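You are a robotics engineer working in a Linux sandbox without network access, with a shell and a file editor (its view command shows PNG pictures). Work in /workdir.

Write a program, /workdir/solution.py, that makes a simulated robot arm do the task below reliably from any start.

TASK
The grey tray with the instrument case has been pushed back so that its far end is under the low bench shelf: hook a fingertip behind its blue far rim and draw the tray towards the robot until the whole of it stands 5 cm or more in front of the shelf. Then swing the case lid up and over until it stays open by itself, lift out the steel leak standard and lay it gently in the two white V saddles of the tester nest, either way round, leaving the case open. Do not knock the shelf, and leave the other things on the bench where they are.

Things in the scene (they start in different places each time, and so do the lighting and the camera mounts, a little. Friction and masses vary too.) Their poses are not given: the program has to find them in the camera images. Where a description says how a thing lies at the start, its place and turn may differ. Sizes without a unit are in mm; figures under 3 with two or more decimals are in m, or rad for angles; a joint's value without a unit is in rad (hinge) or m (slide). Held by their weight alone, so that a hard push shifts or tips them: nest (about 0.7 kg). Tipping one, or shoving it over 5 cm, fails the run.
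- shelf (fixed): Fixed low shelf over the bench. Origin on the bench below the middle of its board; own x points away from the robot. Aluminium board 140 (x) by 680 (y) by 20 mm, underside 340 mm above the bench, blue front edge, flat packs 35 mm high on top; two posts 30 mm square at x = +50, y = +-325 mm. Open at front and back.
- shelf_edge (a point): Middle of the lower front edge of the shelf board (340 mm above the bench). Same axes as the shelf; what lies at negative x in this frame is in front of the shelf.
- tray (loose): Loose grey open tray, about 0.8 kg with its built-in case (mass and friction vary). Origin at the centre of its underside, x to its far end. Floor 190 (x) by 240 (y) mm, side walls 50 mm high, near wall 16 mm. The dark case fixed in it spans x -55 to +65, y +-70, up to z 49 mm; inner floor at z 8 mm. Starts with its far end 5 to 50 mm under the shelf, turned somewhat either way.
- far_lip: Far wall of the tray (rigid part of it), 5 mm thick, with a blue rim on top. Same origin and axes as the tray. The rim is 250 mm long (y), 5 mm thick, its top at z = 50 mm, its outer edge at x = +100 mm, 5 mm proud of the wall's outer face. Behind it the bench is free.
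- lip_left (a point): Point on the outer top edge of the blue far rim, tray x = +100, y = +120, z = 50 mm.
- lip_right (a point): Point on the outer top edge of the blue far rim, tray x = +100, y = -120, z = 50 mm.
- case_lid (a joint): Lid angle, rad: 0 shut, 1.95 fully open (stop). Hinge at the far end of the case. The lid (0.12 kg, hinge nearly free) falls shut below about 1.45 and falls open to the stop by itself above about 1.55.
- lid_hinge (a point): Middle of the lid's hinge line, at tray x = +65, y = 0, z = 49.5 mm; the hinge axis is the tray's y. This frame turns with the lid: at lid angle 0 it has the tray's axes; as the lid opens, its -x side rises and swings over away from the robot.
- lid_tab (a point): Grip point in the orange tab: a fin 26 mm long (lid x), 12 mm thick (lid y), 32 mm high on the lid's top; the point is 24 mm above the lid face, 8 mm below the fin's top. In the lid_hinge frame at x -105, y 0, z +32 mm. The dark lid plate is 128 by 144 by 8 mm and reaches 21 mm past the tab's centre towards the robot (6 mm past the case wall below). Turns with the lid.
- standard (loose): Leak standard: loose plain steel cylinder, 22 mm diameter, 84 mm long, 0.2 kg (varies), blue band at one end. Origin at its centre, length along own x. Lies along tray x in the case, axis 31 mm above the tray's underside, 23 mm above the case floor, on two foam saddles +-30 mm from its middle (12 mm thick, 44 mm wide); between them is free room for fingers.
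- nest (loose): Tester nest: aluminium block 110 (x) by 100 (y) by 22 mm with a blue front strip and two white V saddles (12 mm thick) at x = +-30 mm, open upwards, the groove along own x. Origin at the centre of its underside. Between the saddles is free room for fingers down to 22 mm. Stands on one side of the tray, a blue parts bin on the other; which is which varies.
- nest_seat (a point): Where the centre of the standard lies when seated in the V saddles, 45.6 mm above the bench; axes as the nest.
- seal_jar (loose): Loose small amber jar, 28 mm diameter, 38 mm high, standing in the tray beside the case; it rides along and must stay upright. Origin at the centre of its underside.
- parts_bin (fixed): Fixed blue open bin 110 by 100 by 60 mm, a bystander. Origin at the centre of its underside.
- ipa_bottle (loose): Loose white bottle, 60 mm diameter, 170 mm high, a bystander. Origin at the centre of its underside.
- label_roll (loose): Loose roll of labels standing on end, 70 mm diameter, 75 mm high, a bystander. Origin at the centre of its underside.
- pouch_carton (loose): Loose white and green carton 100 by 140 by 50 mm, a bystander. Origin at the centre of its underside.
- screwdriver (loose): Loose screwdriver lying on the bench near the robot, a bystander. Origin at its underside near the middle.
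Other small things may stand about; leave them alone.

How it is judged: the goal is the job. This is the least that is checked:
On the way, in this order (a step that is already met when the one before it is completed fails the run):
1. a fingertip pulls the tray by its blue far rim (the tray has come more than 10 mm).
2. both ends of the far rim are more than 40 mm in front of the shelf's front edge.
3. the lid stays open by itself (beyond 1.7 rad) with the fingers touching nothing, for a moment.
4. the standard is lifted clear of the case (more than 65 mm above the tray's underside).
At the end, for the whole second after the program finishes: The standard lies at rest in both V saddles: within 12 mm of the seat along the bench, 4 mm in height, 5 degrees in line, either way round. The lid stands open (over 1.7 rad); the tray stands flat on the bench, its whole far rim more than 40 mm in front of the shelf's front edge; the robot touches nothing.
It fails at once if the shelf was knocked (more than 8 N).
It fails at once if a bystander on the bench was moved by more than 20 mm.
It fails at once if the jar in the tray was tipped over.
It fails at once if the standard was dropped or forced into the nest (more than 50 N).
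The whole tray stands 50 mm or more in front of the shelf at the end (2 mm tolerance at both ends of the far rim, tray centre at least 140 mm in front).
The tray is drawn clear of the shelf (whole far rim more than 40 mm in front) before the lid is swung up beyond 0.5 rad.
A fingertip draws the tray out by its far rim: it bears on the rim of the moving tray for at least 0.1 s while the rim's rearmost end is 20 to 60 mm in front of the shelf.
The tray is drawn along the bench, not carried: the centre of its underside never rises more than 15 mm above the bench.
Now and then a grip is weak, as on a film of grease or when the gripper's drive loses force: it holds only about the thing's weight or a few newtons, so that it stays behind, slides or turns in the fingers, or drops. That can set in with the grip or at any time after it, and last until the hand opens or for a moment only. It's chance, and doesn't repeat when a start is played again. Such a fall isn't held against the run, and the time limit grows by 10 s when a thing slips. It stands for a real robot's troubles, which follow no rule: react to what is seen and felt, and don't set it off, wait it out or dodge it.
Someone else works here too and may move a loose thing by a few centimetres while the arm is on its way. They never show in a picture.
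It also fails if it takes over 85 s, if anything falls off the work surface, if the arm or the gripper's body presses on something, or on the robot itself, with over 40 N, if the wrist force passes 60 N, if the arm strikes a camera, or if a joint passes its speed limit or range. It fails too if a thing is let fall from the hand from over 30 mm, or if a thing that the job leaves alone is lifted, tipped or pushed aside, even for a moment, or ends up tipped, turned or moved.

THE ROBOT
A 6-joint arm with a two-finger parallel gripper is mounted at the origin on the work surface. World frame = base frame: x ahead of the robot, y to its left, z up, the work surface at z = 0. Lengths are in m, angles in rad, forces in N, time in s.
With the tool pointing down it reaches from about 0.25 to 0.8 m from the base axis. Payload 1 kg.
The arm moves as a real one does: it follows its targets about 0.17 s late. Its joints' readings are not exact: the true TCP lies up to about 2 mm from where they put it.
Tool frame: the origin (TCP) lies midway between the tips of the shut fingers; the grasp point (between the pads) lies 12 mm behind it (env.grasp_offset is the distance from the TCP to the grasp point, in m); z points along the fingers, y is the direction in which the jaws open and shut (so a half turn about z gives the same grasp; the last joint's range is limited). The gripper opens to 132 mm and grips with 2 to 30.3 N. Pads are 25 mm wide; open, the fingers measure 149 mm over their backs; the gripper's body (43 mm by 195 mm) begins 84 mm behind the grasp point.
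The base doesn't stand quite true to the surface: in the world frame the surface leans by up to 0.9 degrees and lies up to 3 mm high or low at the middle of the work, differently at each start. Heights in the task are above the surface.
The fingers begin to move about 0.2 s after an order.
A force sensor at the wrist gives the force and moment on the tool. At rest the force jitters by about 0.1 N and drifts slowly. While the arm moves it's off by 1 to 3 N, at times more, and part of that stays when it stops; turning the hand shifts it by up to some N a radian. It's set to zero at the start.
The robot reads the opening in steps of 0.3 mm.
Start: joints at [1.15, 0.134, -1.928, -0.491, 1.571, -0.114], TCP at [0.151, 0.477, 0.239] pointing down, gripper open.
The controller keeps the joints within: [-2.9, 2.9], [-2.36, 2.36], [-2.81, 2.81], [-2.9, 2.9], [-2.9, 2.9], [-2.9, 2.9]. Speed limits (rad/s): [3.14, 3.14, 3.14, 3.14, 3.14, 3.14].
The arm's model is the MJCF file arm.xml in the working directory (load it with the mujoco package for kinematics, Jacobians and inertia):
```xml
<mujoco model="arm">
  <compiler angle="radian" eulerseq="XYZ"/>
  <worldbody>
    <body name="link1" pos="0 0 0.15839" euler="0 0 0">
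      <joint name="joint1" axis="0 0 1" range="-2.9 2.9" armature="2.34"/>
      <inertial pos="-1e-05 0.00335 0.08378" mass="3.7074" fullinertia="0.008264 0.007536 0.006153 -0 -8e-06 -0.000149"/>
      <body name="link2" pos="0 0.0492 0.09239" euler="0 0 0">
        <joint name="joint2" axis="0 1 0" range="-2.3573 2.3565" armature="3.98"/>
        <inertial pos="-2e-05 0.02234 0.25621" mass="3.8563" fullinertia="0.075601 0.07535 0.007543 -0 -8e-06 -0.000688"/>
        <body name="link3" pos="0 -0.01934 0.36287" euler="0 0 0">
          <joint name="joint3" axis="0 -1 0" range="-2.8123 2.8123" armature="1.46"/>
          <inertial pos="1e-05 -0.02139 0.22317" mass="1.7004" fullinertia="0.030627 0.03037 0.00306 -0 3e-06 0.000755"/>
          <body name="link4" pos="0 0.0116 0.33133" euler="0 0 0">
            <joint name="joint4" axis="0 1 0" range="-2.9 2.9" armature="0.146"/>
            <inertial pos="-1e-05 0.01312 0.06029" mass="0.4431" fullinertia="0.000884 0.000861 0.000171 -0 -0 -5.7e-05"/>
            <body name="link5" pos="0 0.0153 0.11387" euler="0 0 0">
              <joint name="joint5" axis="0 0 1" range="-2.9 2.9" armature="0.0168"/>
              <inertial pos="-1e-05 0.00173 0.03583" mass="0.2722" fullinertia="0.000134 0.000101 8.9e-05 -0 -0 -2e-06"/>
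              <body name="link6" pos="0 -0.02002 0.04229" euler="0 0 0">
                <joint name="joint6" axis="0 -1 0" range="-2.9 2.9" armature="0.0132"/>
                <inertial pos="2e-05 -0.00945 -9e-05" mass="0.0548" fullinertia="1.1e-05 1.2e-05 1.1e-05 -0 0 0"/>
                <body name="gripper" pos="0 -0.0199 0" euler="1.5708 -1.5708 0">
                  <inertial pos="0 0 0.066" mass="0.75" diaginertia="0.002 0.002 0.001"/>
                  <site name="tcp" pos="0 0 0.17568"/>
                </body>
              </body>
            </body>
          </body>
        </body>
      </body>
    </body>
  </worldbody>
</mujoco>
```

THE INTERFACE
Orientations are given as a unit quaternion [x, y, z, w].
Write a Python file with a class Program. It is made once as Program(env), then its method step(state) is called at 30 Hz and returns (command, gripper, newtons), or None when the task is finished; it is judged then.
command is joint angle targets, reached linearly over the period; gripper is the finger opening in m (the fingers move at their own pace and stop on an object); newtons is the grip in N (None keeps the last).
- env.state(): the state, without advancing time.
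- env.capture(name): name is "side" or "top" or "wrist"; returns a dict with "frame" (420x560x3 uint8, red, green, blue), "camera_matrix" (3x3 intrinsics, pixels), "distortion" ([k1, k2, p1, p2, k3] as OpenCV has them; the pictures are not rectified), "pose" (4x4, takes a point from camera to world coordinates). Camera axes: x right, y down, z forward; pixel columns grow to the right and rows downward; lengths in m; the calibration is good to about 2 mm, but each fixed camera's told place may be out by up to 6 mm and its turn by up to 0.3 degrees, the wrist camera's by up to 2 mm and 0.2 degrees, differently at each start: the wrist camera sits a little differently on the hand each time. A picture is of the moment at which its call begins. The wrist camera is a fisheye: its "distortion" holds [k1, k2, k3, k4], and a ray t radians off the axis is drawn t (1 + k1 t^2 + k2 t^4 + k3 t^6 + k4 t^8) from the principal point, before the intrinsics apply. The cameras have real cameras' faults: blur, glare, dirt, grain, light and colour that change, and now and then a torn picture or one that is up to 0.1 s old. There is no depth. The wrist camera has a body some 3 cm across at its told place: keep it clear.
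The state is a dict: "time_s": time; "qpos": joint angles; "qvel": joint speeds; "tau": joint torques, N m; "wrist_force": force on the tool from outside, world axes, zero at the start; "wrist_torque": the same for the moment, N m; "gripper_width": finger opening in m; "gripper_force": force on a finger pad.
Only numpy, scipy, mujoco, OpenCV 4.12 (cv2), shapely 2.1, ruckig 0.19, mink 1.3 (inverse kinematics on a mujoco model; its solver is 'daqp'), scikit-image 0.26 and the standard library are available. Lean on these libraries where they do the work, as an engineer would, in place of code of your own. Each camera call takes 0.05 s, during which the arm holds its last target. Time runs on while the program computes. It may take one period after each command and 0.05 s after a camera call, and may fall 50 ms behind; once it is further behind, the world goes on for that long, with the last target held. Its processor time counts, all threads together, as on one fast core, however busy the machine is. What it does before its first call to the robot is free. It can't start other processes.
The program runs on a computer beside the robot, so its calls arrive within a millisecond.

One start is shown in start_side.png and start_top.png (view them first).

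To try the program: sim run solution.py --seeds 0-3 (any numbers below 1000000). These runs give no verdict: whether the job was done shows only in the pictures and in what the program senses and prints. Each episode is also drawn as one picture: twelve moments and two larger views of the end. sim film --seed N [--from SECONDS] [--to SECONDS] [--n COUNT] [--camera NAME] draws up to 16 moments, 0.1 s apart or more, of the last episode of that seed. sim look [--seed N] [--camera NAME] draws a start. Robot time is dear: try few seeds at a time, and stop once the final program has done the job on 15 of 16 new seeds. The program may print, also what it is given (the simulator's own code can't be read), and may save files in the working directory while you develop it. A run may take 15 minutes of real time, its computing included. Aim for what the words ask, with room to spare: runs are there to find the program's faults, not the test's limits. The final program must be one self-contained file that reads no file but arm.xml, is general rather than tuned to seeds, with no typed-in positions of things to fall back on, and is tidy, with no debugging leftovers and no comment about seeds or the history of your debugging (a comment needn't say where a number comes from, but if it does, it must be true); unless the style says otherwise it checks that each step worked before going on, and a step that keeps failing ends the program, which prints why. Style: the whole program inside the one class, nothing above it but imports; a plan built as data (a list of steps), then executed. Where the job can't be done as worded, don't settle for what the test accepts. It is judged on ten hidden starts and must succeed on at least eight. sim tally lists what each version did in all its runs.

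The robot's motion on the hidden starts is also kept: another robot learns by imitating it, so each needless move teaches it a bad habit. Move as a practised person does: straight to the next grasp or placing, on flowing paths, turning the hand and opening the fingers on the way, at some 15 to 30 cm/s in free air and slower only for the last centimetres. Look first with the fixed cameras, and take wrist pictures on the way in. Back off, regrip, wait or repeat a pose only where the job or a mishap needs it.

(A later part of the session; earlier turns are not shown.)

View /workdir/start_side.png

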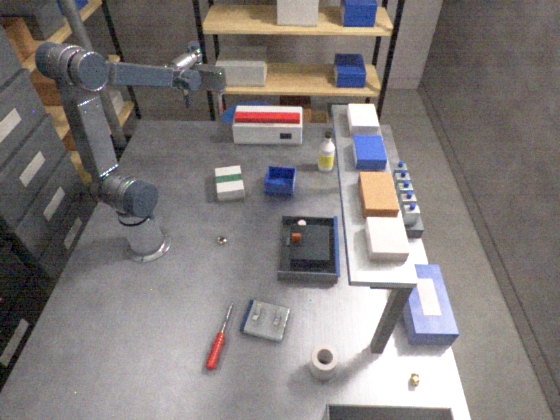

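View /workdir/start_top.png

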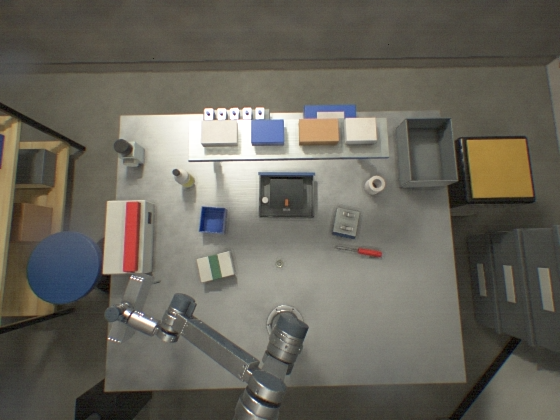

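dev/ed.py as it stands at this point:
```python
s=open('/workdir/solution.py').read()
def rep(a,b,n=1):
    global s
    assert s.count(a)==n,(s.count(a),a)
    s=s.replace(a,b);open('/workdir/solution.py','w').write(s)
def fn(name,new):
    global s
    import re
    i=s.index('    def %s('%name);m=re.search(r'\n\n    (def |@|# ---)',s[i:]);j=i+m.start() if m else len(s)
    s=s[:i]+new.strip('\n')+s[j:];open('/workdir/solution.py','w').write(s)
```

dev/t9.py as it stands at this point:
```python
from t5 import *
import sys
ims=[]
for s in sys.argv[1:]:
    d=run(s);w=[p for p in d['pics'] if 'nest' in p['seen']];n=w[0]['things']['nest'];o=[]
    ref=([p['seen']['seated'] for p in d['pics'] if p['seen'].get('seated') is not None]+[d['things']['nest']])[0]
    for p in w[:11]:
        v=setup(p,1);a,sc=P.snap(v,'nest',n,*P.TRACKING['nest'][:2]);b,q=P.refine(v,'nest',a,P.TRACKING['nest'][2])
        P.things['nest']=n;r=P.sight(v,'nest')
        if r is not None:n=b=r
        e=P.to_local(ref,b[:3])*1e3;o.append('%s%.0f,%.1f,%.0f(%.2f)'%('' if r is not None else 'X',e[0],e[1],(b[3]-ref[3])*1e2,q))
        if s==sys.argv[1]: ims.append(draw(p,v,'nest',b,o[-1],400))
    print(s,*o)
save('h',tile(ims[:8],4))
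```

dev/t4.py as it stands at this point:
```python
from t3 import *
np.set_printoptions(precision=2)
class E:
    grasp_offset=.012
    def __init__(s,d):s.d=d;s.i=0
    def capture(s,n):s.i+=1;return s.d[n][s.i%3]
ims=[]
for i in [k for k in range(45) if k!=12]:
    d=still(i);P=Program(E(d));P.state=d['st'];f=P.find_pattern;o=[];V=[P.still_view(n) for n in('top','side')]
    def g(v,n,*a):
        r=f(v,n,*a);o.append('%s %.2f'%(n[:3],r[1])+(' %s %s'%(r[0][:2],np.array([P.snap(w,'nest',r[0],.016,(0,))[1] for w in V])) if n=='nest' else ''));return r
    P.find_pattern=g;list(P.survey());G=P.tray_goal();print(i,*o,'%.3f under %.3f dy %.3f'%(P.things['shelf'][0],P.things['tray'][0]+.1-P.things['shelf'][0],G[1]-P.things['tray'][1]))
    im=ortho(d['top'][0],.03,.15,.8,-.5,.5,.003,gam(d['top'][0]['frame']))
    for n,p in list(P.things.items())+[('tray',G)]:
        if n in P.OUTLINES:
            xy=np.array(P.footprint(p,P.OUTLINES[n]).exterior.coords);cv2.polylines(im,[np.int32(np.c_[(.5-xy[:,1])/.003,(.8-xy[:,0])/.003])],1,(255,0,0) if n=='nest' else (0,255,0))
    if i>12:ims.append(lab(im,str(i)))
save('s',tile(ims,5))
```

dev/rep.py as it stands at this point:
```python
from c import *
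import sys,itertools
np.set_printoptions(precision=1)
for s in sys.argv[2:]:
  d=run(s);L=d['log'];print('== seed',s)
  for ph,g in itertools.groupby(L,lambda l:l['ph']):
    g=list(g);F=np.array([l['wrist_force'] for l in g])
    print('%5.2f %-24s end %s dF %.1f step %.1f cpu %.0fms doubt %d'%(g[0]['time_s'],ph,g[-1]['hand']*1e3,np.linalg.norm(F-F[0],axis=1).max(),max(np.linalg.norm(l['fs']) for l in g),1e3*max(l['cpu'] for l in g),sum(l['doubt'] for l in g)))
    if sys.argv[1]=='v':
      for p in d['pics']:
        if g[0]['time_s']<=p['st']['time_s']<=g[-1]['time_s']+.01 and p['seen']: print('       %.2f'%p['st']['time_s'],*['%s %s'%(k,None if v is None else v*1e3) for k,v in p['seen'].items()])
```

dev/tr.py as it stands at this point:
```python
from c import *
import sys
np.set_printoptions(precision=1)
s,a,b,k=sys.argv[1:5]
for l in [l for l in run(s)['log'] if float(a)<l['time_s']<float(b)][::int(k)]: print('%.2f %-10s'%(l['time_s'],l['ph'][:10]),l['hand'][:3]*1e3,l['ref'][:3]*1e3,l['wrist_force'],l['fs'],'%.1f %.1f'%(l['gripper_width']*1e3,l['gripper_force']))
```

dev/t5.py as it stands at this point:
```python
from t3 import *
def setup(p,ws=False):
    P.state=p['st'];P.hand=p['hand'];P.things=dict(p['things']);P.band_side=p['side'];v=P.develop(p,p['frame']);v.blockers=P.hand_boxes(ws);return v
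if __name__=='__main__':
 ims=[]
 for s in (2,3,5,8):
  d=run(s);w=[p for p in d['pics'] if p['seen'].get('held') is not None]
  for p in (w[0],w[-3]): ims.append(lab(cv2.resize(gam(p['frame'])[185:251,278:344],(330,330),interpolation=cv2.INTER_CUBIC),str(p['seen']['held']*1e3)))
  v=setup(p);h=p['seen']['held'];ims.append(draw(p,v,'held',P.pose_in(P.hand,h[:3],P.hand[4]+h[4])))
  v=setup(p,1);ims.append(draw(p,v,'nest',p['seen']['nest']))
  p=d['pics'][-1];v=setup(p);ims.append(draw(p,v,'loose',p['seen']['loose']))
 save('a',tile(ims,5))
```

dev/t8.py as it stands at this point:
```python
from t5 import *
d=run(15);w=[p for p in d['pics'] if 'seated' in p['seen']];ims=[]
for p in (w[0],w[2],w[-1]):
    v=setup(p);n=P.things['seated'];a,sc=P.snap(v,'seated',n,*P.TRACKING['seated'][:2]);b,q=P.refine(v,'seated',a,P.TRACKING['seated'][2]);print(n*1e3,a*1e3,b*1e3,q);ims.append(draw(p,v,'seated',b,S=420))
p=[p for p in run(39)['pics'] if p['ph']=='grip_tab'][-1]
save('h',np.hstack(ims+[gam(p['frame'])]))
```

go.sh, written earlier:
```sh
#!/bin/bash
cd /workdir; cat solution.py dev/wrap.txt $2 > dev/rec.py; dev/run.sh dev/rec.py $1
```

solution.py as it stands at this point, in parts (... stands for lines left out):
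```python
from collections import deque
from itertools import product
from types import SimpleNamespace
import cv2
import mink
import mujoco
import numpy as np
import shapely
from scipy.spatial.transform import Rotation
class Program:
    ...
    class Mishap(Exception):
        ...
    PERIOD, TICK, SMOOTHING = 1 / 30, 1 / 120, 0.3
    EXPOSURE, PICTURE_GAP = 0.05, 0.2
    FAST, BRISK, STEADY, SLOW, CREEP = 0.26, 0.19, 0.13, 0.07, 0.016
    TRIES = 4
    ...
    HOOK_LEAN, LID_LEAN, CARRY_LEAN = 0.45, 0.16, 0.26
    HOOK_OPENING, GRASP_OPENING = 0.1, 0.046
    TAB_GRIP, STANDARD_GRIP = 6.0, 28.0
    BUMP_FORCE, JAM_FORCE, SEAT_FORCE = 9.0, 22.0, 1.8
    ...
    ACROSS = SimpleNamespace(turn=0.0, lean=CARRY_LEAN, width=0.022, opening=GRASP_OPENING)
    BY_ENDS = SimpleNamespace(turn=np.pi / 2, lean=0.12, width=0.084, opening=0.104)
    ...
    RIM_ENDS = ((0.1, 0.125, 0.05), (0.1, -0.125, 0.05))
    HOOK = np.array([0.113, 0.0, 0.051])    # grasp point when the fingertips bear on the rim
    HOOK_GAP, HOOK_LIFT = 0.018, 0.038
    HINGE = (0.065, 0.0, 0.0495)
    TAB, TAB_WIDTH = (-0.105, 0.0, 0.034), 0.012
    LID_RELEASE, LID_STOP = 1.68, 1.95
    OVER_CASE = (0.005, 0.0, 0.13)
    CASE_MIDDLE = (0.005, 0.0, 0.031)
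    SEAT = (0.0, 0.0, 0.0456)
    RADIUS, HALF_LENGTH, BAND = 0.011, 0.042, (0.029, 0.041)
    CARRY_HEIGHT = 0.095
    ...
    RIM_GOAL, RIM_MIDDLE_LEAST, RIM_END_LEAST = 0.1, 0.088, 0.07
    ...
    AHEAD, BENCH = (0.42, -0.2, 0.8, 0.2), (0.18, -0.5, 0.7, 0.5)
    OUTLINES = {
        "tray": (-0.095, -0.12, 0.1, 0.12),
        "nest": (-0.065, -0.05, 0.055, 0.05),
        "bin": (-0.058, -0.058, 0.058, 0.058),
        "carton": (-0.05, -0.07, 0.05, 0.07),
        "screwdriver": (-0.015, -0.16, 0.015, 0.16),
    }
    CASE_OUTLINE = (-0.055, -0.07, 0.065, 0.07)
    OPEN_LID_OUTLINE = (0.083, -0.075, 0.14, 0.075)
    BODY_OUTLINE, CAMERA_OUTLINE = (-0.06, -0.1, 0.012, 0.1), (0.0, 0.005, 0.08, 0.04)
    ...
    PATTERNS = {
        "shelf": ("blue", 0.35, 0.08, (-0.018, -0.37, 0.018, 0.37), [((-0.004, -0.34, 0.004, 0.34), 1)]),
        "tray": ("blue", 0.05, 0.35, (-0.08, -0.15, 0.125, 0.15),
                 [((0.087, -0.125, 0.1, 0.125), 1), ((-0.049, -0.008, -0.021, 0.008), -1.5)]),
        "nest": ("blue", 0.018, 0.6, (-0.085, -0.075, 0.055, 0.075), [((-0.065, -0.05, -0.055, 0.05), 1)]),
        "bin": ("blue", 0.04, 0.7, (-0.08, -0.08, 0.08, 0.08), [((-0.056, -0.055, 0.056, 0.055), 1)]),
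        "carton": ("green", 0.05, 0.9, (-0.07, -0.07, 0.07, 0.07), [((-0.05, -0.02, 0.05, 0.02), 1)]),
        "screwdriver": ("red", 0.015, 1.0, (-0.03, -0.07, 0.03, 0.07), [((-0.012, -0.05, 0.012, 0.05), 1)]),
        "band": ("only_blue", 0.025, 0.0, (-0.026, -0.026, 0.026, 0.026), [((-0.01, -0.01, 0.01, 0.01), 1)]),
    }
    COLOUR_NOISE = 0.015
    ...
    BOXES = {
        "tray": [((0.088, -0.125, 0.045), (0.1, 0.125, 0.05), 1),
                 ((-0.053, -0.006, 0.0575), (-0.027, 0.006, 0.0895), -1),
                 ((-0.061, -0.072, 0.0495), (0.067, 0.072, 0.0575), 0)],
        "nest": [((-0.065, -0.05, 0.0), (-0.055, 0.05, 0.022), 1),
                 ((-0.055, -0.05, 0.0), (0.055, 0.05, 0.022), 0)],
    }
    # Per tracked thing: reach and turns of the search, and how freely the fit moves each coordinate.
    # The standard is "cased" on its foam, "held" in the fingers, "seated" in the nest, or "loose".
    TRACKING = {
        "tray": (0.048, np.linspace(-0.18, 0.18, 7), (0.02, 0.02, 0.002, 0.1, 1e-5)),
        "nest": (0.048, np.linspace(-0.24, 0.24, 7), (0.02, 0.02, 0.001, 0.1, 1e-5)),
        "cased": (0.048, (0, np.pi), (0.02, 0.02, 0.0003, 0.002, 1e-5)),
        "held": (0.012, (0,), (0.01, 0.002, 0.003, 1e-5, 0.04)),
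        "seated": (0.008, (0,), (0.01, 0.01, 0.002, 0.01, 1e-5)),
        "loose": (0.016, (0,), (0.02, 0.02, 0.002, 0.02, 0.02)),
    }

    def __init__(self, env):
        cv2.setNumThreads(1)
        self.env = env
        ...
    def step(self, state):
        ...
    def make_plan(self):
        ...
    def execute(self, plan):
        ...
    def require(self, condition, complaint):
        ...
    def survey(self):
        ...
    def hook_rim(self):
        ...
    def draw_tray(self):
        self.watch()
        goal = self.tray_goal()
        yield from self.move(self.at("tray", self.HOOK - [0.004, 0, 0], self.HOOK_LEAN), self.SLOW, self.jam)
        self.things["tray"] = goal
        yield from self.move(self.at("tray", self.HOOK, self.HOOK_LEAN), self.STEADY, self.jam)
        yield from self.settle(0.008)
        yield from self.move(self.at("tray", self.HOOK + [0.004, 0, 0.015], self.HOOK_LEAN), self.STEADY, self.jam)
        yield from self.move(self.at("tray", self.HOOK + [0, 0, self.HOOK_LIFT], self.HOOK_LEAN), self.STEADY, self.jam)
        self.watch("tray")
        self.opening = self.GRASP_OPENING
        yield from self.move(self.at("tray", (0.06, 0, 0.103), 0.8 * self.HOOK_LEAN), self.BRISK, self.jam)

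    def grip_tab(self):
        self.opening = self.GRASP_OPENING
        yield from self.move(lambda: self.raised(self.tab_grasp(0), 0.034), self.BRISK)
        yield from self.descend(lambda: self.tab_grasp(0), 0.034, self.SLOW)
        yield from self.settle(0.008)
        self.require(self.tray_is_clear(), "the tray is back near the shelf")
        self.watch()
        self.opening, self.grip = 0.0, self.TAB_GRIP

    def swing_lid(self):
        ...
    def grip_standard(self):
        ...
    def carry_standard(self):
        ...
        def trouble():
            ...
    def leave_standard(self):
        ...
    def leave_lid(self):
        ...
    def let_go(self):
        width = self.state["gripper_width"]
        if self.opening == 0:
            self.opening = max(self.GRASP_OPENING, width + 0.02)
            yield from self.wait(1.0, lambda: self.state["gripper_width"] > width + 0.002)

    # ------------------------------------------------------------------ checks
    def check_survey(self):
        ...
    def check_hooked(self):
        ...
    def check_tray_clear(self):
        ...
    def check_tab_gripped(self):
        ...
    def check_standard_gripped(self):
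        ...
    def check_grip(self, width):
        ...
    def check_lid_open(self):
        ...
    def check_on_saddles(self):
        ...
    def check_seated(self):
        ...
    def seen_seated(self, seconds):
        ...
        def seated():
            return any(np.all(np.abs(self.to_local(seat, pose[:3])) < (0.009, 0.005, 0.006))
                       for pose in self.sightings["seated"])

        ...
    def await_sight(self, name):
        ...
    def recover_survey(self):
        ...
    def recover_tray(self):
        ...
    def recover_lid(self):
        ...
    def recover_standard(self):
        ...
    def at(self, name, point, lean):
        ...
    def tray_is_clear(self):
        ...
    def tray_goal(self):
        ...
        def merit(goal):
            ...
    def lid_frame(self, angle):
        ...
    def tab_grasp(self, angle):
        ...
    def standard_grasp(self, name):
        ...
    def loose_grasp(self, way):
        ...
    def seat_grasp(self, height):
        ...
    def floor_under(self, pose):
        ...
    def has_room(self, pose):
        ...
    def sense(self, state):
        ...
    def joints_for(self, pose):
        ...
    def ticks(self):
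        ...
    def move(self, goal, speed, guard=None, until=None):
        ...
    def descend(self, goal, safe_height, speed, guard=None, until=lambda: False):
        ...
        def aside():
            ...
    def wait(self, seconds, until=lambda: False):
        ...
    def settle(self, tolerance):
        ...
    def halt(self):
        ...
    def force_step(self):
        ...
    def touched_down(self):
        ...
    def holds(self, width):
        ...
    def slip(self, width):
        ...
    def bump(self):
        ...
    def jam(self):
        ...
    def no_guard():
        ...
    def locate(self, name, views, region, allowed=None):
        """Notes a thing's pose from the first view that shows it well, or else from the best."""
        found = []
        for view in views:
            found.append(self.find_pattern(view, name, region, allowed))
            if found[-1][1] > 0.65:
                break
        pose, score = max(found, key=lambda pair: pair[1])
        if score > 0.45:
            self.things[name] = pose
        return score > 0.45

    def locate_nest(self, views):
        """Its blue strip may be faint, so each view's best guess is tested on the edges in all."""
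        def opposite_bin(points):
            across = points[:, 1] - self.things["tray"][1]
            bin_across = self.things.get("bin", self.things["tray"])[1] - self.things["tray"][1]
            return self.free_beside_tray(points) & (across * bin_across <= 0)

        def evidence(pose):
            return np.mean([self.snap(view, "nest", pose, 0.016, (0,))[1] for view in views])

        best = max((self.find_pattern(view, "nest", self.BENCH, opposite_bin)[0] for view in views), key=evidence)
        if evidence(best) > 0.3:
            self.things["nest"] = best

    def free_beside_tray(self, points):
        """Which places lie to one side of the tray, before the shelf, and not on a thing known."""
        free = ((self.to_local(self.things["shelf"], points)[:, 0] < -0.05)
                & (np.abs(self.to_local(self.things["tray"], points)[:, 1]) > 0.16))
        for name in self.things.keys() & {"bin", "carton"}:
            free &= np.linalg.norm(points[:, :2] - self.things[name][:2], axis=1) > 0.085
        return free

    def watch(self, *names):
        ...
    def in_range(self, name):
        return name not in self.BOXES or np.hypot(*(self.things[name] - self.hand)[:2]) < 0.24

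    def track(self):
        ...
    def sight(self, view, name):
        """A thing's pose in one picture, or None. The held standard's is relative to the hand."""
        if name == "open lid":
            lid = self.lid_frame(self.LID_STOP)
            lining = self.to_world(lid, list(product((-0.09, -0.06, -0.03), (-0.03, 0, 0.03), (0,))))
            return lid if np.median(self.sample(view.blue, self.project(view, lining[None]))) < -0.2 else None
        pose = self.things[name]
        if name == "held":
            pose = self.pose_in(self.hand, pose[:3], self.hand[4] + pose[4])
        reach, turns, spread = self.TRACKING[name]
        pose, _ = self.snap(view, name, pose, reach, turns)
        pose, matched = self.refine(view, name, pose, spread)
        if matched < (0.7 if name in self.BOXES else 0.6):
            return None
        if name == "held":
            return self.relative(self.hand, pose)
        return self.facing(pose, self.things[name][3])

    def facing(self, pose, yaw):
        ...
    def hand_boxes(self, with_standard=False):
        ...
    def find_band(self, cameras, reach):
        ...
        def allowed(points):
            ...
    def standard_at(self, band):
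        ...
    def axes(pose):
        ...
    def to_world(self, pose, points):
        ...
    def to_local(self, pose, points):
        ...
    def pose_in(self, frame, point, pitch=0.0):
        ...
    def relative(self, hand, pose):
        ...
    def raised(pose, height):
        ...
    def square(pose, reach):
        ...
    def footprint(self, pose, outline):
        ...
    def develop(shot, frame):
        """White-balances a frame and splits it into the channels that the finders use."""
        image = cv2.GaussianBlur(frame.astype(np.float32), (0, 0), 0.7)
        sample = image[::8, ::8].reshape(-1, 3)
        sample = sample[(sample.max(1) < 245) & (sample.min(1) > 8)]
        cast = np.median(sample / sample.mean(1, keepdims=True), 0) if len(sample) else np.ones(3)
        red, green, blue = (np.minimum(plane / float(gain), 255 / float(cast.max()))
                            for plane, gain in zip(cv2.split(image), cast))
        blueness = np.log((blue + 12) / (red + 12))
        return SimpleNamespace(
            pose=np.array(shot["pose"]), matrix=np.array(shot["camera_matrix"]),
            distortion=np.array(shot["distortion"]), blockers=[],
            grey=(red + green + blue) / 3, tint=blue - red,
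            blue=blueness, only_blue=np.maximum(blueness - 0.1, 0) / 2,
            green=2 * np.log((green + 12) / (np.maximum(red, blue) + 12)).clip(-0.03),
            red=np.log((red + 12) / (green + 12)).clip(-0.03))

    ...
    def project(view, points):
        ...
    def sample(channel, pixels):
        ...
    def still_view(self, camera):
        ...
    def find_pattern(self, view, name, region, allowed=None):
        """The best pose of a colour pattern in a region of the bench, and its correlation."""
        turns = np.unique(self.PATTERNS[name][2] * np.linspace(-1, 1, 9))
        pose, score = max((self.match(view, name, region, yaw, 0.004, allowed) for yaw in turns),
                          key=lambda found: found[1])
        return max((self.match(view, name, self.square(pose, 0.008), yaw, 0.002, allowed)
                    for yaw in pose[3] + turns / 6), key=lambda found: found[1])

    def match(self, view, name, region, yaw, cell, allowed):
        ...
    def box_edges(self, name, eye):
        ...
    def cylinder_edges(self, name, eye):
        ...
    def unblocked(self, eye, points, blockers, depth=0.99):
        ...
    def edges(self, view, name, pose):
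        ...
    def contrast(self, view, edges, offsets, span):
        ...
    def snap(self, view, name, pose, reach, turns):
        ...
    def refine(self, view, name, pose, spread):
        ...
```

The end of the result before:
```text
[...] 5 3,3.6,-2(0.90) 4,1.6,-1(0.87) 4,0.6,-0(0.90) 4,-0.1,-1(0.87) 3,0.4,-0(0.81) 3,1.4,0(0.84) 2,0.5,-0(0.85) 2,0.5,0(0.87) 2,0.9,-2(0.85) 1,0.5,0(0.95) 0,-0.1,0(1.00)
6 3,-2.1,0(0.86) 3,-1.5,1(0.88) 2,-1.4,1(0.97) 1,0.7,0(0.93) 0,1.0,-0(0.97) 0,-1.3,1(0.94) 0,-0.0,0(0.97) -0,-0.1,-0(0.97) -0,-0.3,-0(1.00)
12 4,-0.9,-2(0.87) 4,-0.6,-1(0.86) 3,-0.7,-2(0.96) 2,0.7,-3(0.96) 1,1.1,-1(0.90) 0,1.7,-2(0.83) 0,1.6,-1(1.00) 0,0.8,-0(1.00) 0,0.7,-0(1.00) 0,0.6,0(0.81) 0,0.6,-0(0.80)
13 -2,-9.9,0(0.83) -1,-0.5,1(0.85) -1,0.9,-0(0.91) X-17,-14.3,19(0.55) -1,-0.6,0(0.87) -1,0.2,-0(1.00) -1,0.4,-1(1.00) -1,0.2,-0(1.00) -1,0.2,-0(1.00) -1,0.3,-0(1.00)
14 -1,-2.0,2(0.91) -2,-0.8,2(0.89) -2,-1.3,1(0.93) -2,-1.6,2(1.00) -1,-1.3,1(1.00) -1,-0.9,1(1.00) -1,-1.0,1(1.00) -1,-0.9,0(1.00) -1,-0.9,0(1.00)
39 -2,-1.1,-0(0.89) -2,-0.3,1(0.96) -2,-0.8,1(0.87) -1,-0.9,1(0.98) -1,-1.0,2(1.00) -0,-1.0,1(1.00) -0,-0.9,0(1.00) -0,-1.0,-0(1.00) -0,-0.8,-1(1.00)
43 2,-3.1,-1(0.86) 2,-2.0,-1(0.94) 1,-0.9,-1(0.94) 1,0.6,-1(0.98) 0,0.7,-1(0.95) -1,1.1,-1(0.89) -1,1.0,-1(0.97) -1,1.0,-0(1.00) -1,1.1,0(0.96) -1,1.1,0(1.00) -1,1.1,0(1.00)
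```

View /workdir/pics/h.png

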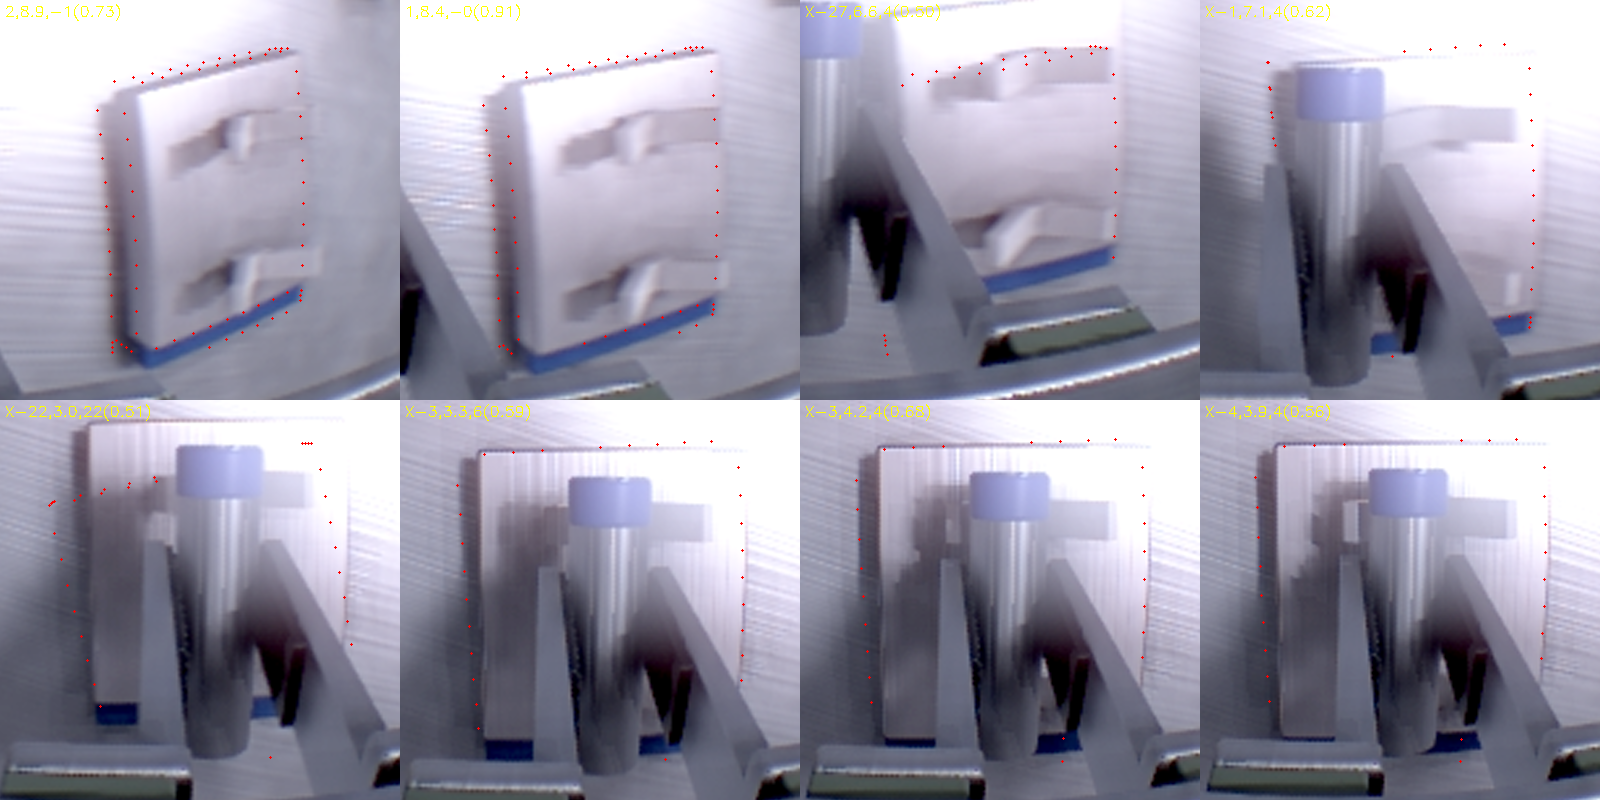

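```bash
cd /workdir/dev; python - <<'E'
from ed import *
fn("snap",'''
    def snap(self, view, name, pose, reach, turns, cell=0.004, heights=(0,)):
        """The pose on a grid of shifts and turns at which the edges show best, and its score."""
        steps = np.linspace(-reach, reach, 2 * round(reach / cell) + 1)
        shifts = np.array(list(product(steps, steps, heights)))
        best, best_score = pose, 0.0
        for turn in turns:
            turned = pose + [0, 0, 0, turn, 0]
            edges = self.edges(view, name, turned)
            if edges.share < 0.2:
                continue
            contrast = self.contrast(view, edges, shifts @ edges.jacobian[:, :3], 2.5 * cell / 0.004)
            scores = np.average(contrast / (contrast + 3), 0, 1 + np.abs(edges.tint[:, 0]))
            departure = np.linalg.norm(shifts, axis=1) + 0.05 * abs(turn)
            scores -= 3 * np.minimum(departure, 0.015)
            if scores.max() > best_score:
                best, best_score = self.pose_in(turned, shifts[scores.argmax()], pose[4]), scores.max()
        return best, best_score
''')
rep('''        pose, _ = self.snap(view, name, pose, reach, turns)
        pose, matched = self.refine(view, name, pose, spread)
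''','''        guess, _ = self.snap(view, name, pose, reach, turns)
        if name == "nest":    # a finer search tells its pale edges from its shadow's
            fits = [self.snap(view, name, start, 0.008, (-0.03, 0, 0.03), 0.002, np.linspace(-0.008, 0.008, 5))
                    for start in (pose, guess)]
            guess, _ = max(fits, key=lambda fit: fit[1])
        pose, matched = self.refine(view, name, guess, spread)
''')
rep('''                & (np.abs(self.to_local(self.things["tray"], points)[:, 1]) > 0.16))''','''                & (np.abs(points[:, 1] - self.things["tray"][1]) > 0.1))''')
rep('''        for name in self.things.keys() & {"bin", "carton"}:
            free &= np.linalg.norm(points[:, :2] - self.things[name][:2], axis=1) > 0.085
''','''        for name in self.things.keys() & {"tray", "bin", "carton"}:
            taken = self.footprint(self.things[name], self.OUTLINES[name]).buffer(0.03)
            free &= ~shapely.contains_xy(taken, points[:, :2])
''')
rep('''        if score > 0.45:
            self.things[name] = pose
        return score > 0.45''','''        if score > 0.5:
            self.things[name] = pose
        return score > 0.5''')
rep("< (0.009, 0.005, 0.006))","< 0.01)")
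rep('"seated": (0.008,','"seated": (0.012,')
rep("np.maximum(blueness - 0.1, 0) / 2","np.maximum(blueness - 0.05, 0)")
rep('''lambda: self.state["gripper_width"] > width + 0.002)
''','''lambda: self.state["gripper_width"] > width + 0.002)
            self.forces.clear()
''')
rep('''        self.watch()
        goal = self.tray_goal()
''','''        self.watch()
        self.things["nest"] = self.raised(self.things["nest"], self.things["tray"][2] - self.things["nest"][2])
        goal = self.tray_goal()
''')
E
python t9.py 15 2 3 4 5 6 12 13 14 39 43;  OMP_NUM_THREADS=1 python t4.py | grep -E 'car.*car|scr.*scr|^13|^39|^32|nes 0.[0-5].*nes'
```

```text
15 -2,5.4,-1(0.73) -2,5.8,1(0.84) X-34,5.3,-18(0.54) X-25,55.3,-19(0.61) -5,-0.7,-1(0.69) -5,-0.7,-0(0.75) -5,-0.6,-1(0.77) -5,-0.5,-1(0.78)
2 -19,2.3,1(0.76) -21,7.8,2(0.83) -21,7.6,1(0.79) -21,8.7,-0(0.81) -20,8.5,-0(0.84) -1,2.7,1(0.84) -1,2.7,1(0.87) -1,-0.0,-0(0.89) 0,0.6,2(1.00) 0,0.0,-0(1.00) 0,-0.0,-0(1.00)
3 4,3.3,-1(0.84) 4,2.0,-1(0.88) 4,2.0,-1(0.87) 3,1.1,-1(0.90) 2,-0.1,-1(0.94) 2,3.3,-2(0.98) 1,-1.4,-3(1.00) 0,0.1,-1(1.00) 0,-0.0,-1(1.00) 0,-0.1,-0(1.00) -0,-0.1,-0(1.00)
4 -5,6.4,-1(0.89) -4,5.5,-1(0.90) -4,5.3,-1(0.90) -3,3.6,-1(0.85) -3,2.0,-1(0.88) -2,2.1,-1(0.94) -1,1.7,-1(0.94) -1,0.8,-0(0.94) -0,-0.1,-0(1.00) -0,0.1,-0(1.00) -0,0.0,-0(1.00)
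5 5,-2.1,-2(0.90) 7,-7.6,-2(0.91) 7,-6.9,-1(0.92) 6,-3.7,-2(0.81) 5,-5.3,-2(0.94) 3,-3.7,1(0.91) 3,-2.7,0(0.88) 2,-1.3,0(0.93) 2,-0.6,-2(0.96) 1,0.2,-0(1.00) 0,-0.0,0(1.00)
6 3,-2.1,0(0.86) 3,-1.5,1(0.88) 2,-1.4,1(0.97) 1,-2.0,-1(0.90) 1,0.1,-1(0.83) 0,-1.3,1(1.00) 0,-0.3,-0(1.00) 0,-0.3,-0(1.00) -0,-0.4,-0(1.00)
12 4,-0.9,-2(0.87) 4,-0.6,-1(0.86) 3,-0.7,-2(0.96) 2,0.7,-3(0.96) 1,1.1,-1(0.90) 0,1.7,-2(0.83) 0,1.6,-1(1.00) 0,0.7,-0(1.00) 0,0.7,-0(1.00) 0,0.6,-0(0.81) 0,0.7,-0(0.80)
13 -0,-13.6,0(0.83) -0,-10.1,-1(0.95) -0,-11.6,-1(0.79) -2,-5.4,-1(0.79) -2,-3.6,-0(0.76) -1,0.1,-0(0.81) -1,0.3,-1(1.00) -1,0.2,-0(0.96) -1,0.3,-0(1.00) -1,0.3,-0(1.00)
14 -3,0.8,1(0.91) -3,0.6,1(0.92) -2,-0.8,1(0.93) -2,-1.1,1(0.97) -1,-1.3,1(1.00) -1,-0.9,1(1.00) -1,-1.0,0(1.00) -1,-0.9,0(1.00) -1,-0.9,0(1.00)
39 -2,-1.0,-0(0.89) -2,-0.3,1(0.95) -2,-0.7,1(0.86) -1,-0.9,1(0.98) -1,-1.0,2(1.00) -0,-1.0,1(1.00) -0,-0.8,0(1.00) -0,-1.0,-0(1.00) -0,-0.8,-1(1.00)
43 2,-1.1,-1(0.86) 2,-1.0,-1(0.87) 2,-0.4,-1(0.88) 1,0.8,-1(0.98) 0,0.8,-1(0.95) -1,-0.6,-2(0.89) -1,1.0,-1(1.00) -1,0.9,-0(1.00) -1,1.0,-0(0.96) -1,1.1,-0(1.00) -1,1.1,0(1.00)
0 she 0.91 tra 0.85 bin 0.88 car 0.63 car 0.85 scr 0.99 nes 0.87 [ 0.45 -0.27] [0.66 0.61] nes 0.71 [ 0.45 -0.28] [0.6  0.59] 0.626 under 0.032 dy -0.014
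13 she 0.86 tra 0.83 bin 0.97 car 0.85 scr 0.98 nes 0.48 [0.41 0.35] [0.41 0.41] nes 0.48 [0.52 0.32] [0.24 0.34] 0.658 under 0.017 dy -0.018
32 she 0.83 tra 0.85 bin 0.78 car 0.85 scr 0.98 nes 0.89 [ 0.49 -0.34] [0.61 0.61] nes 0.85 [ 0.49 -0.35] [0.58 0.61] 0.644 under 0.030 dy -0.023
37 she 0.86 tra 0.92 bin 0.96 car 0.85 scr 0.99 nes 0.38 [-0.1   0.09] [0.32 0.22] nes 0.53 [0.43 0.35] [0.22 0.62] 0.620 under 0.024 dy 0.004
39 she 0.78 tra 0.77 bin 0.83 car 0.95 scr 0.94 nes 0.87 [0.47 0.33] [0.59 0.59] nes 0.82 [0.47 0.32] [0.57 0.58] 0.622 under 0.030 dy -0.062
```

```bash
cd /workdir/dev; python - <<'E'
from ed import *
rep('''        self.things["nest"] = self.raised(self.things["nest"], self.things["tray"][2] - self.things["nest"][2])
''','')
rep('''        if name == "nest":    # a finer search tells its pale edges from its shadow's
''','''        if name == "nest" and np.hypot(*(pose - self.hand)[:2]) < 0.06:
            # From overhead, a finer search tells the nest's pale edges from its shadow's.
''')
rep('''                          key=lambda found: found[1])
''','''                          key=lambda found: found[1])
        if score < 0.3:
            return pose, 0.0
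''')
rep('''        best = max((self.find_pattern(view, "nest", self.BENCH, opposite_bin)[0] for view in views), key=evidence)
        if evidence(best) > 0.3:
            self.things["nest"] = best''','''        found = [self.find_pattern(view, "nest", self.BENCH, opposite_bin) for view in views]
        guesses = [pose for pose, score in found if score > 0 and evidence(pose) > 0.28]
        if guesses:
            self.things["nest"] = max(guesses, key=evidence)''')
rep("[:2]) < 0.24","[:2]) < 0.2")
E
python t9.py 15 2 5 13; ./go.sh 39,15,25,34,37,23,41,32; python rep.py q 39 25 34 | grep -E 'draw|check_tab'
```

```text
15 2,8.9,-1(0.73) 1,8.4,-0(0.91) X-27,6.6,4(0.50) X-1,7.1,4(0.62) -5,-0.8,-1(0.51) -5,-0.8,-0(0.74) -5,-0.6,-1(0.77) -5,-0.5,-1(0.78)
2 -19,1.9,1(0.76) -20,3.3,2(0.83) -20,4.5,1(0.79) -19,6.0,-1(0.83) -18,6.3,-1(0.77) 0,1.5,0(0.84) -1,2.2,1(0.85) -0,-0.2,0(0.89) 0,0.3,2(1.00) 0,0.0,-0(1.00) 0,-0.0,-0(1.00)
5 3,3.6,-2(0.90) 4,1.6,-1(0.87) 4,0.6,-0(0.90) 4,-0.1,-1(0.87) 3,0.4,-0(0.81) 3,1.4,0(0.84) 2,0.5,-0(0.85) 2,0.5,0(0.87) 2,0.9,-2(0.85) 1,0.5,-0(0.95) 0,-0.1,0(1.00)
13 -2,-9.9,0(0.83) -1,-0.5,1(0.85) -1,0.9,-0(0.91) X-17,-14.3,19(0.55) -2,0.3,0(0.87) -1,0.2,-0(1.00) -1,0.3,-1(1.00) -1,0.1,-0(1.00) -1,0.2,-0(1.00) -1,0.3,-0(1.00)
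seed 39: ran (19.19 s, 0.29 s of it while the program computed)
  peaks (forces smoothed over 0.04 s; joint_speed as a share of its limit): {'wrist_N': 9.39, 'joint_speed': 0.26}
  printed:
    Done: the standard lies in the nest.
seed 15: ran (18.36 s, 0.51 s of it while the program computed)
  peaks (forces smoothed over 0.04 s; joint_speed as a share of its limit): {'wrist_N': 8.07, 'joint_speed': 0.26}
  printed:
    Could not carry the standard: the grip slipped. Trying again.
    Could not carry the standard: the standard lies where the fingers have no room. Trying again.
    Could not carry the standard: the standard lies where the fingers have no room. Trying again.
    Giving up: cannot carry the standard: the standard lies where the fingers have no room.
seed 25: ran (19.77 s, 0.31 s of it while the program computed)
  peaks (forces smoothed over 0.04 s; joint_speed as a share of its limit): {'wrist_N': 6.18, 'joint_speed': 0.28}
  printed:
    Done: the standard lies in the nest.
seed 34: ran (19.79 s, 0.29 s of it while the program computed)
  peaks (forces smoothed over 0.04 s; joint_speed as a share of its limit): {'wrist_N': 7.07, 'joint_speed': 0.31}
  printed:
    Done: the standard lies in the nest.
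seed 37: ran (22.28 s, 0.27 s of it while the program computed)
  peaks (forces smoothed over 0.04 s; joint_speed as a share of its limit): {'wrist_N': 8.18, 'joint_speed': 0.29}
  printed:
    Done: the standard lies in the nest.
seed 23: ran (18.98 s, 0.28 s of it while the program computed)
  peaks (forces smoothed over 0.04 s; joint_speed as a share of its limit): {'wrist_N': 8.27, 'joint_speed': 0.25}; upsets: ['nest was moved 27 mm at 7.9 s']
  printed:
    Done: the standard lies in the nest.
seed 41: ran (19.5 s, 0.32 s of it while the program computed)
  peaks (forces smoothed over 0.04 s; joint_speed as a share of its limit): {'wrist_N': 9.73, 'joint_speed': 0.27}; upsets: ['nest was moved 15 mm at 1.4 s']
  printed:
    Done: the standard lies in the nest.
seed 32: ran (19.97 s, 0.3 s of it while the program computed)
  peaks (forces smoothed over 0.04 s; joint_speed as a share of its limit): {'wrist_N': 7.1, 'joint_speed': 0.26}
  printed:
    Done: the standard lies in the nest.
seed 15 drawn, picture: /workdir/pics/film_76_15.png
seed 23 drawn, picture: /workdir/pics/film_76_23.png
seed 25 drawn, picture: /workdir/pics/film_76_25.png
seed 32 drawn, picture: /workdir/pics/film_76_32.png
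seed 34 drawn, picture: /workdir/pics/film_76_34.png
seed 37 drawn, picture: /workdir/pics/film_76_37.png
seed 39 drawn, picture: /workdir/pics/film_76_39.png
seed 41 drawn, picture: /workdir/pics/film_76_41.png
8 run
 4.26 draw_tray                end [535.2  26.6  85.5   0.7 450.1] dF 4.8 step 3.1 cpu 26ms doubt 0
 7.76 check_tab_gripped        end [383.9  33.   85.  -23.1 161.2] dF 2.3 step 1.7 cpu 8ms doubt 0
 4.74 draw_tray                end [535.  -49.3  79.1   8.8 447.1] dF 7.2 step 4.6 cpu 26ms doubt 0
 8.11 check_tab_gripped        end [384.  -51.8  83.7  11.5 161.3] dF 2.9 step 1.4 cpu 43ms doubt 0
 4.16 draw_tray                end [515.   46.4  77.6   0.6 449.2] dF 4.7 step 3.7 cpu 28ms doubt 0
 7.69 check_tab_gripped        end [361.6  48.2  80.4  -3.6 161.5] dF 4.5 step 2.9 cpu 36ms doubt 0
```

```bash
cd /workdir/dev; python rep.py v 37 | sed -n '/carry/,$p' | cut -c1-120;python rep.py q 37; python tr.py 15 13.2 15.4 2; cat > t8.py <<'E'
from t5 import *
d=run(15);w=[p for p in d['pics'] if p['name']=='wrist' and p['st']['time_s']>13.3];print(d['things']['loose']*1e3,d['things']['tray']*1e3,[round(p['st']['time_s'],1) for p in w])
ims=[lab(cv2.resize(gam(p['frame'])[130:340,170:450],None,fx=2,fy=2),'%.2f'%p['st']['time_s']) for p in w[:4]+w[-1:]]
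v=setup(w[-1]);ims.append(cv2.resize(draw(w[-1],v,'loose',d['things']['loose'],S=420),(560,420)))
save('h',tile(ims,3))
E
python t8.py
```

View /workdir/pics/h.png

```text
13.47 carry_standard           end [ 431.4  372.5   37.5 -120.4  260.4] dF 6.5 step 4.9 cpu 40ms doubt 0
       14.00 held [  -0.9   -0.5   -0.4    0.  -265.3]
       14.25 held [  -0.7   -0.4    0.3    0.  -259.9]
       14.50 held [  -0.4   -0.1    1.8    0.  -273.3]
       14.75 held [  -0.8   -0.4   -0.2    0.  -246.7]
       15.00 held [  -1.4   -0.3   -1.4    0.  -261.4]
       15.25 nest None held [  -1.2   -0.6   -0.9    0.  -254. ]
       15.50 nest None held [  -1.4   -0.7   -0.8    0.  -270.8]
       15.75 nest [ 432.7  360.1   -0.9 -137.7    0. ] held [  -1.5   -0.7   -1.3    0.  -262.1]
       16.00 nest [ 433.3  366.1   -1.8 -119.9    0. ] held [  -1.5   -0.7   -1.6    0.  -263.9]
       16.25 nest None held [  -1.6   -0.7   -1.8    0.  -263.7]
       16.50 nest [ 430.5  372.5  -10.6 -123.9    0. ] held [  -1.4   -0.7   -1.3    0.  -262.5]
       16.75 nest [ 430.3  372.   -10.8 -110.5    0. ] held [  -1.4   -0.7   -0.9    0.  -265.2]
       17.00 nest [ 430.1  371.6  -14.2 -115.5    0. ] held [  -1.4   -0.7   -0.8    0.  -266.9]
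       17.25 nest [ 430.2  372.4  -11.6 -122.6    0. ] held [  -1.3   -0.5   -0.8    0.  -259. ]
       17.50 nest [ 430.2  372.   -12.3 -119.6    0. ] held [  -1.3   -0.6   -0.9    0.  -261.7]
       17.75 nest [ 430.2  372.2  -12.6 -124.     0. ] held [  -1.2   -0.5   -0.6    0.  -258.4]
       18.00 nest [ 430.2  372.   -12.8 -121.8    0. ] held [  -1.2   -0.5   -0.6    0.  -256.2]
       18.25 nest [ 430.1  372.   -13.  -123.9    0. ] held [  -1.2   -0.5   -0.6    0.  -254.6]
       18.50 nest [ 430.   371.9  -13.2 -120.5    0. ] held [  -1.2   -0.6   -0.6    0.  -259.3]
       18.75 nest [ 430.1  371.9  -13.2 -117.1    0. ] held [  -1.2   -0.6   -0.7    0.  -257.5]
       19.00 nest [ 429.9  371.9  -13.3 -118.1    0. ] held [  -1.3   -0.6   -0.7    0.  -264.1]
       19.25 nest [ 429.9  371.9  -13.4 -119.9    0. ] held [  -1.1   -0.6    0.2    0.  -263.3]
       19.50 nest [ 429.8  371.9  -13.5 -120.2    0. ] held [  -1.3   -0.6   -0.7    0.  -268.2]
       19.75 nest [ 429.8  371.9  -13.5 -120.8    0. ] held [  -1.3   -0.5   -0.2    0.  -273.4]
19.90 leave_standard           end [ 433.3  373.8   87.8 -121.9  265.3] dF 2.3 step 3.7 cpu 1ms doubt 0
20.87 check_seated             end [ 432.7  373.7   92.3 -121.2  264.7] dF 1.2 step 1.0 cpu 9ms doubt 0
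       20.93 seated [ 431.3  372.5   32.9 -118.8   -0. ]
== seed 37
 0.00 survey                   end [ 150.8  476.1  249.1 1264.    -2.4] dF 0.0 step 0.0 cpu 325ms doubt 0
 0.60 hook_rim                 end [671.1 -31.4  73.  -95.5 447.5] dF 6.6 step 3.5 cpu 45ms doubt 0
 4.38 check_hooked             end [671.6 -30.8  68.4 -94.7 448.1] dF 0.8 step 0.8 cpu 25ms doubt 0
 4.50 draw_tray                end [533.1 -15.1  79.2   7.1 449.4] dF 3.8 step 3.1 cpu 30ms doubt 0
 6.62 grip_tab                 end [381.8 -15.7  88.3  -5.9 161.2] dF 3.1 step 2.1 cpu 40ms doubt 0
 7.90 check_tab_gripped        end [381.6 -15.3  80.2  -5.4 161.2] dF 7.7 step 4.0 cpu 38ms doubt 0
 8.45 swing_lid                end [467.  -13.1 191.2   1.5 265.8] dF 7.2 step 8.0 cpu 8ms doubt 0
11.72 grip_standard            end [433.3 -14.   37.   -0.6 261.5] dF 2.6 step 2.4 cpu 16ms doubt 0
13.03 check_standard_gripped   end [433.9 -14.1  27.6  -1.8 261.3] dF 2.9 step 1.7 cpu 1ms doubt 0
13.47 carry_standard           end [ 431.4  372.5   37.5 -120.4  260.4] dF 6.5 step 4.9 cpu 40ms doubt 0
19.90 leave_standard           end [ 433.3  373.8   87.8 -121.9  265.3] dF 2.3 step 3.7 cpu 1ms doubt 0
20.87 check_seated             end [ 432.7  373.7   92.3 -121.2  264.7] dF 1.2 step 1.0 cpu 9ms doubt 0
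13.22 check_stan [469.9  32.6  27.5] [470.   32.5  27.2] [ 1.4 -2.3  1.4] [-0.1 -0.2  0.6] 43.1 0.0
13.29 check_stan [470.1  32.6  27.6] [470.   32.5  27.2] [ 1.2 -2.4  0.7] [-0.2 -0.1  0.1] 31.1 0.0
13.36 check_stan [470.2  32.6  27.6] [470.   32.5  27.2] [ 0.9 -2.3  0.8] [-0.2 -0.1  0.1] 21.4 28.0
13.43 carry_stan [470.2  32.6  27.6] [470.   32.5  31.5] [ 0.3 -2.2  1.7] [-0.9  0.1  0.6] 21.4 28.0
13.49 carry_stan [470.2  32.6  27.6] [470.   32.5  40.2] [ 0.2 -2.2  2.6] [-1.   0.1  1.6] 21.4 28.0
13.56 carry_stan [470.2  32.6  27.6] [470.   32.5  48.8] [ 1.2 -2.7  1. ] [-0.6 -0.1  1. ] 21.7 12.3
13.62 carry_stan [470.2  32.6  27.6] [470.   32.5  57.5] [ 1.3 -2.6  1.4] [ 0.1 -0.1  0.4] 21.7 7.3
13.69 carry_stan [469.8  32.6  27.8] [470.   32.5  66.2] [ 0.9 -2.5 -1.1] [ 0.3 -0.2 -1.3] 21.7 7.1
13.76 carry_stan [470.5  32.6  31.6] [470.   32.5  74.8] [ 0.7 -2.3 -1.6] [ 0.1  0.1 -2.7] 21.7 7.0
13.82 carry_stan [471.4  32.5  39.1] [470.   32.5  83.5] [ 2.1 -2.5  0.6] [ 0.5 -0.2 -1. ] 21.4 7.0
13.89 recover_st [472.8  32.4  48.7] [472.8  32.4  48.7] [ 2.1 -3.   4.5] [0. 0. 0.] 12.0 2.1
13.96 recover_st [472.7  32.5  56.8] [472.8  32.4  48.7] [ 0.  -1.6  0.9] [0. 0. 0.] 3.0 0.0
14.03 recover_st [473.9  32.4  59.7] [472.8  32.4  48.7] [ 0.5 -2.   1.5] [0. 0. 0.] 0.7 0.0
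14.09 recover_st [472.6  32.4  54.5] [472.8  32.4  48.7] [ 0.8 -2.1  0.2] [0. 0. 0.] 0.3 0.0
14.16 recover_st [471.6  32.6  50.2] [472.8  32.4  48.7] [ 0.  -0.8  7.6] [0. 0. 0.] 8.7 3.8
14.22 recover_st [471.7  32.5  48.5] [472.7  32.5  57.3] [ 0.9 -2.3  0.8] [0. 0. 0.] 22.7 0.0
14.29 recover_st [471.6  32.5  47.8] [472.5  32.5  66. ] [ 1.2 -2.3  0.7] [0. 0. 0.] 38.1 0.0
14.36 recover_st [471.8  32.5  47.9] [472.4  32.5  74.7] [ 1.3 -2.5  0.9] [0. 0. 0.] 44.1 0.0
14.43 recover_st [471.8  32.5  48.1] [472.3  32.5  83.3] [ 1.2 -2.4  0.6] [0. 0. 0.] 45.4 0.0
14.49 recover_st [471.9  32.5  50.2] [472.2  32.5  92. ] [ 0.8 -2.1 -0.1] [0. 0. 0.] 45.8 0.0
14.56 recover_st [473.2  32.4  56.6] [472.1  32.5 100.7] [ 0.  -3.2  0.2] [0. 0. 0.] 46.1 0.0
14.62 recover_st [474.4  32.4  65.3] [471.9  32.5 109.3] [ 1.2 -1.8  0.1] [-0.1 -0.  -0.7] 46.1 0.0
14.69 recover_st [474.7  32.4  74. ] [471.9  32.5 115. ] [ 1.8 -2.1  1.2] [ 0.5 -0.   0.1] 46.1 0.0
14.76 recover_st [474.6  32.4  82.7] [471.9  32.5 115. ] [ 0.9 -4.3  0.3] [ 0.3 -1.5  0.1] 46.1 0.0
14.82 recover_st [474.6  32.4  91.4] [471.9  32.5 115. ] [ 1.1 -2.3  1.7] [ 0.1 -0.4  0.3] 46.1 0.0
14.89 recover_st [474.6  32.4 100. ] [471.9  32.5 115. ] [ 1.2 -2.3  1.6] [ 0.4 -0.3  0.9] 46.1 0.0
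14.96 recover_st [474.6  32.4 107.4] [471.9  32.5 115. ] [ 2.4 -3.   1.2] [ 1.1 -0.6  0.4] 46.1 0.0
15.03 recover_st [474.5  32.4 112.4] [471.9  32.5 115. ] [ 1.3 -1.9  1.9] [0.5 0.3 1.1] 46.1 0.0
15.09 recover_st [474.2  32.4 114.7] [471.9  32.5 115. ] [ 2.1 -2.7  1.2] [ 0.8 -0.2  0.7] 46.1 0.0
15.16 recover_st [473.5  32.4 115. ] [471.9  32.5 115. ] [ 1.4 -2.   0.6] [0.5 0.4 0.3] 46.1 0.0
15.22 recover_st [472.7  32.5 114.5] [471.9  32.5 115. ] [ 1.3 -2.4  0.6] [ 0.2  0.3 -0. ] 46.1 0.0
[470.5  36.5  38.7 -11.5  -2.1] [456.3  33.6  -3.8   1.1   0. ] [15.2, 15.3, 15.4, 15.4, 15.5, 15.5, 15.6, 15.8, 15.9, 16.0, 16.0, 16.1, 16.1, 16.2, 16.5, 16.5, 16.6, 16.6, 16.7, 16.7, 16.8]
```

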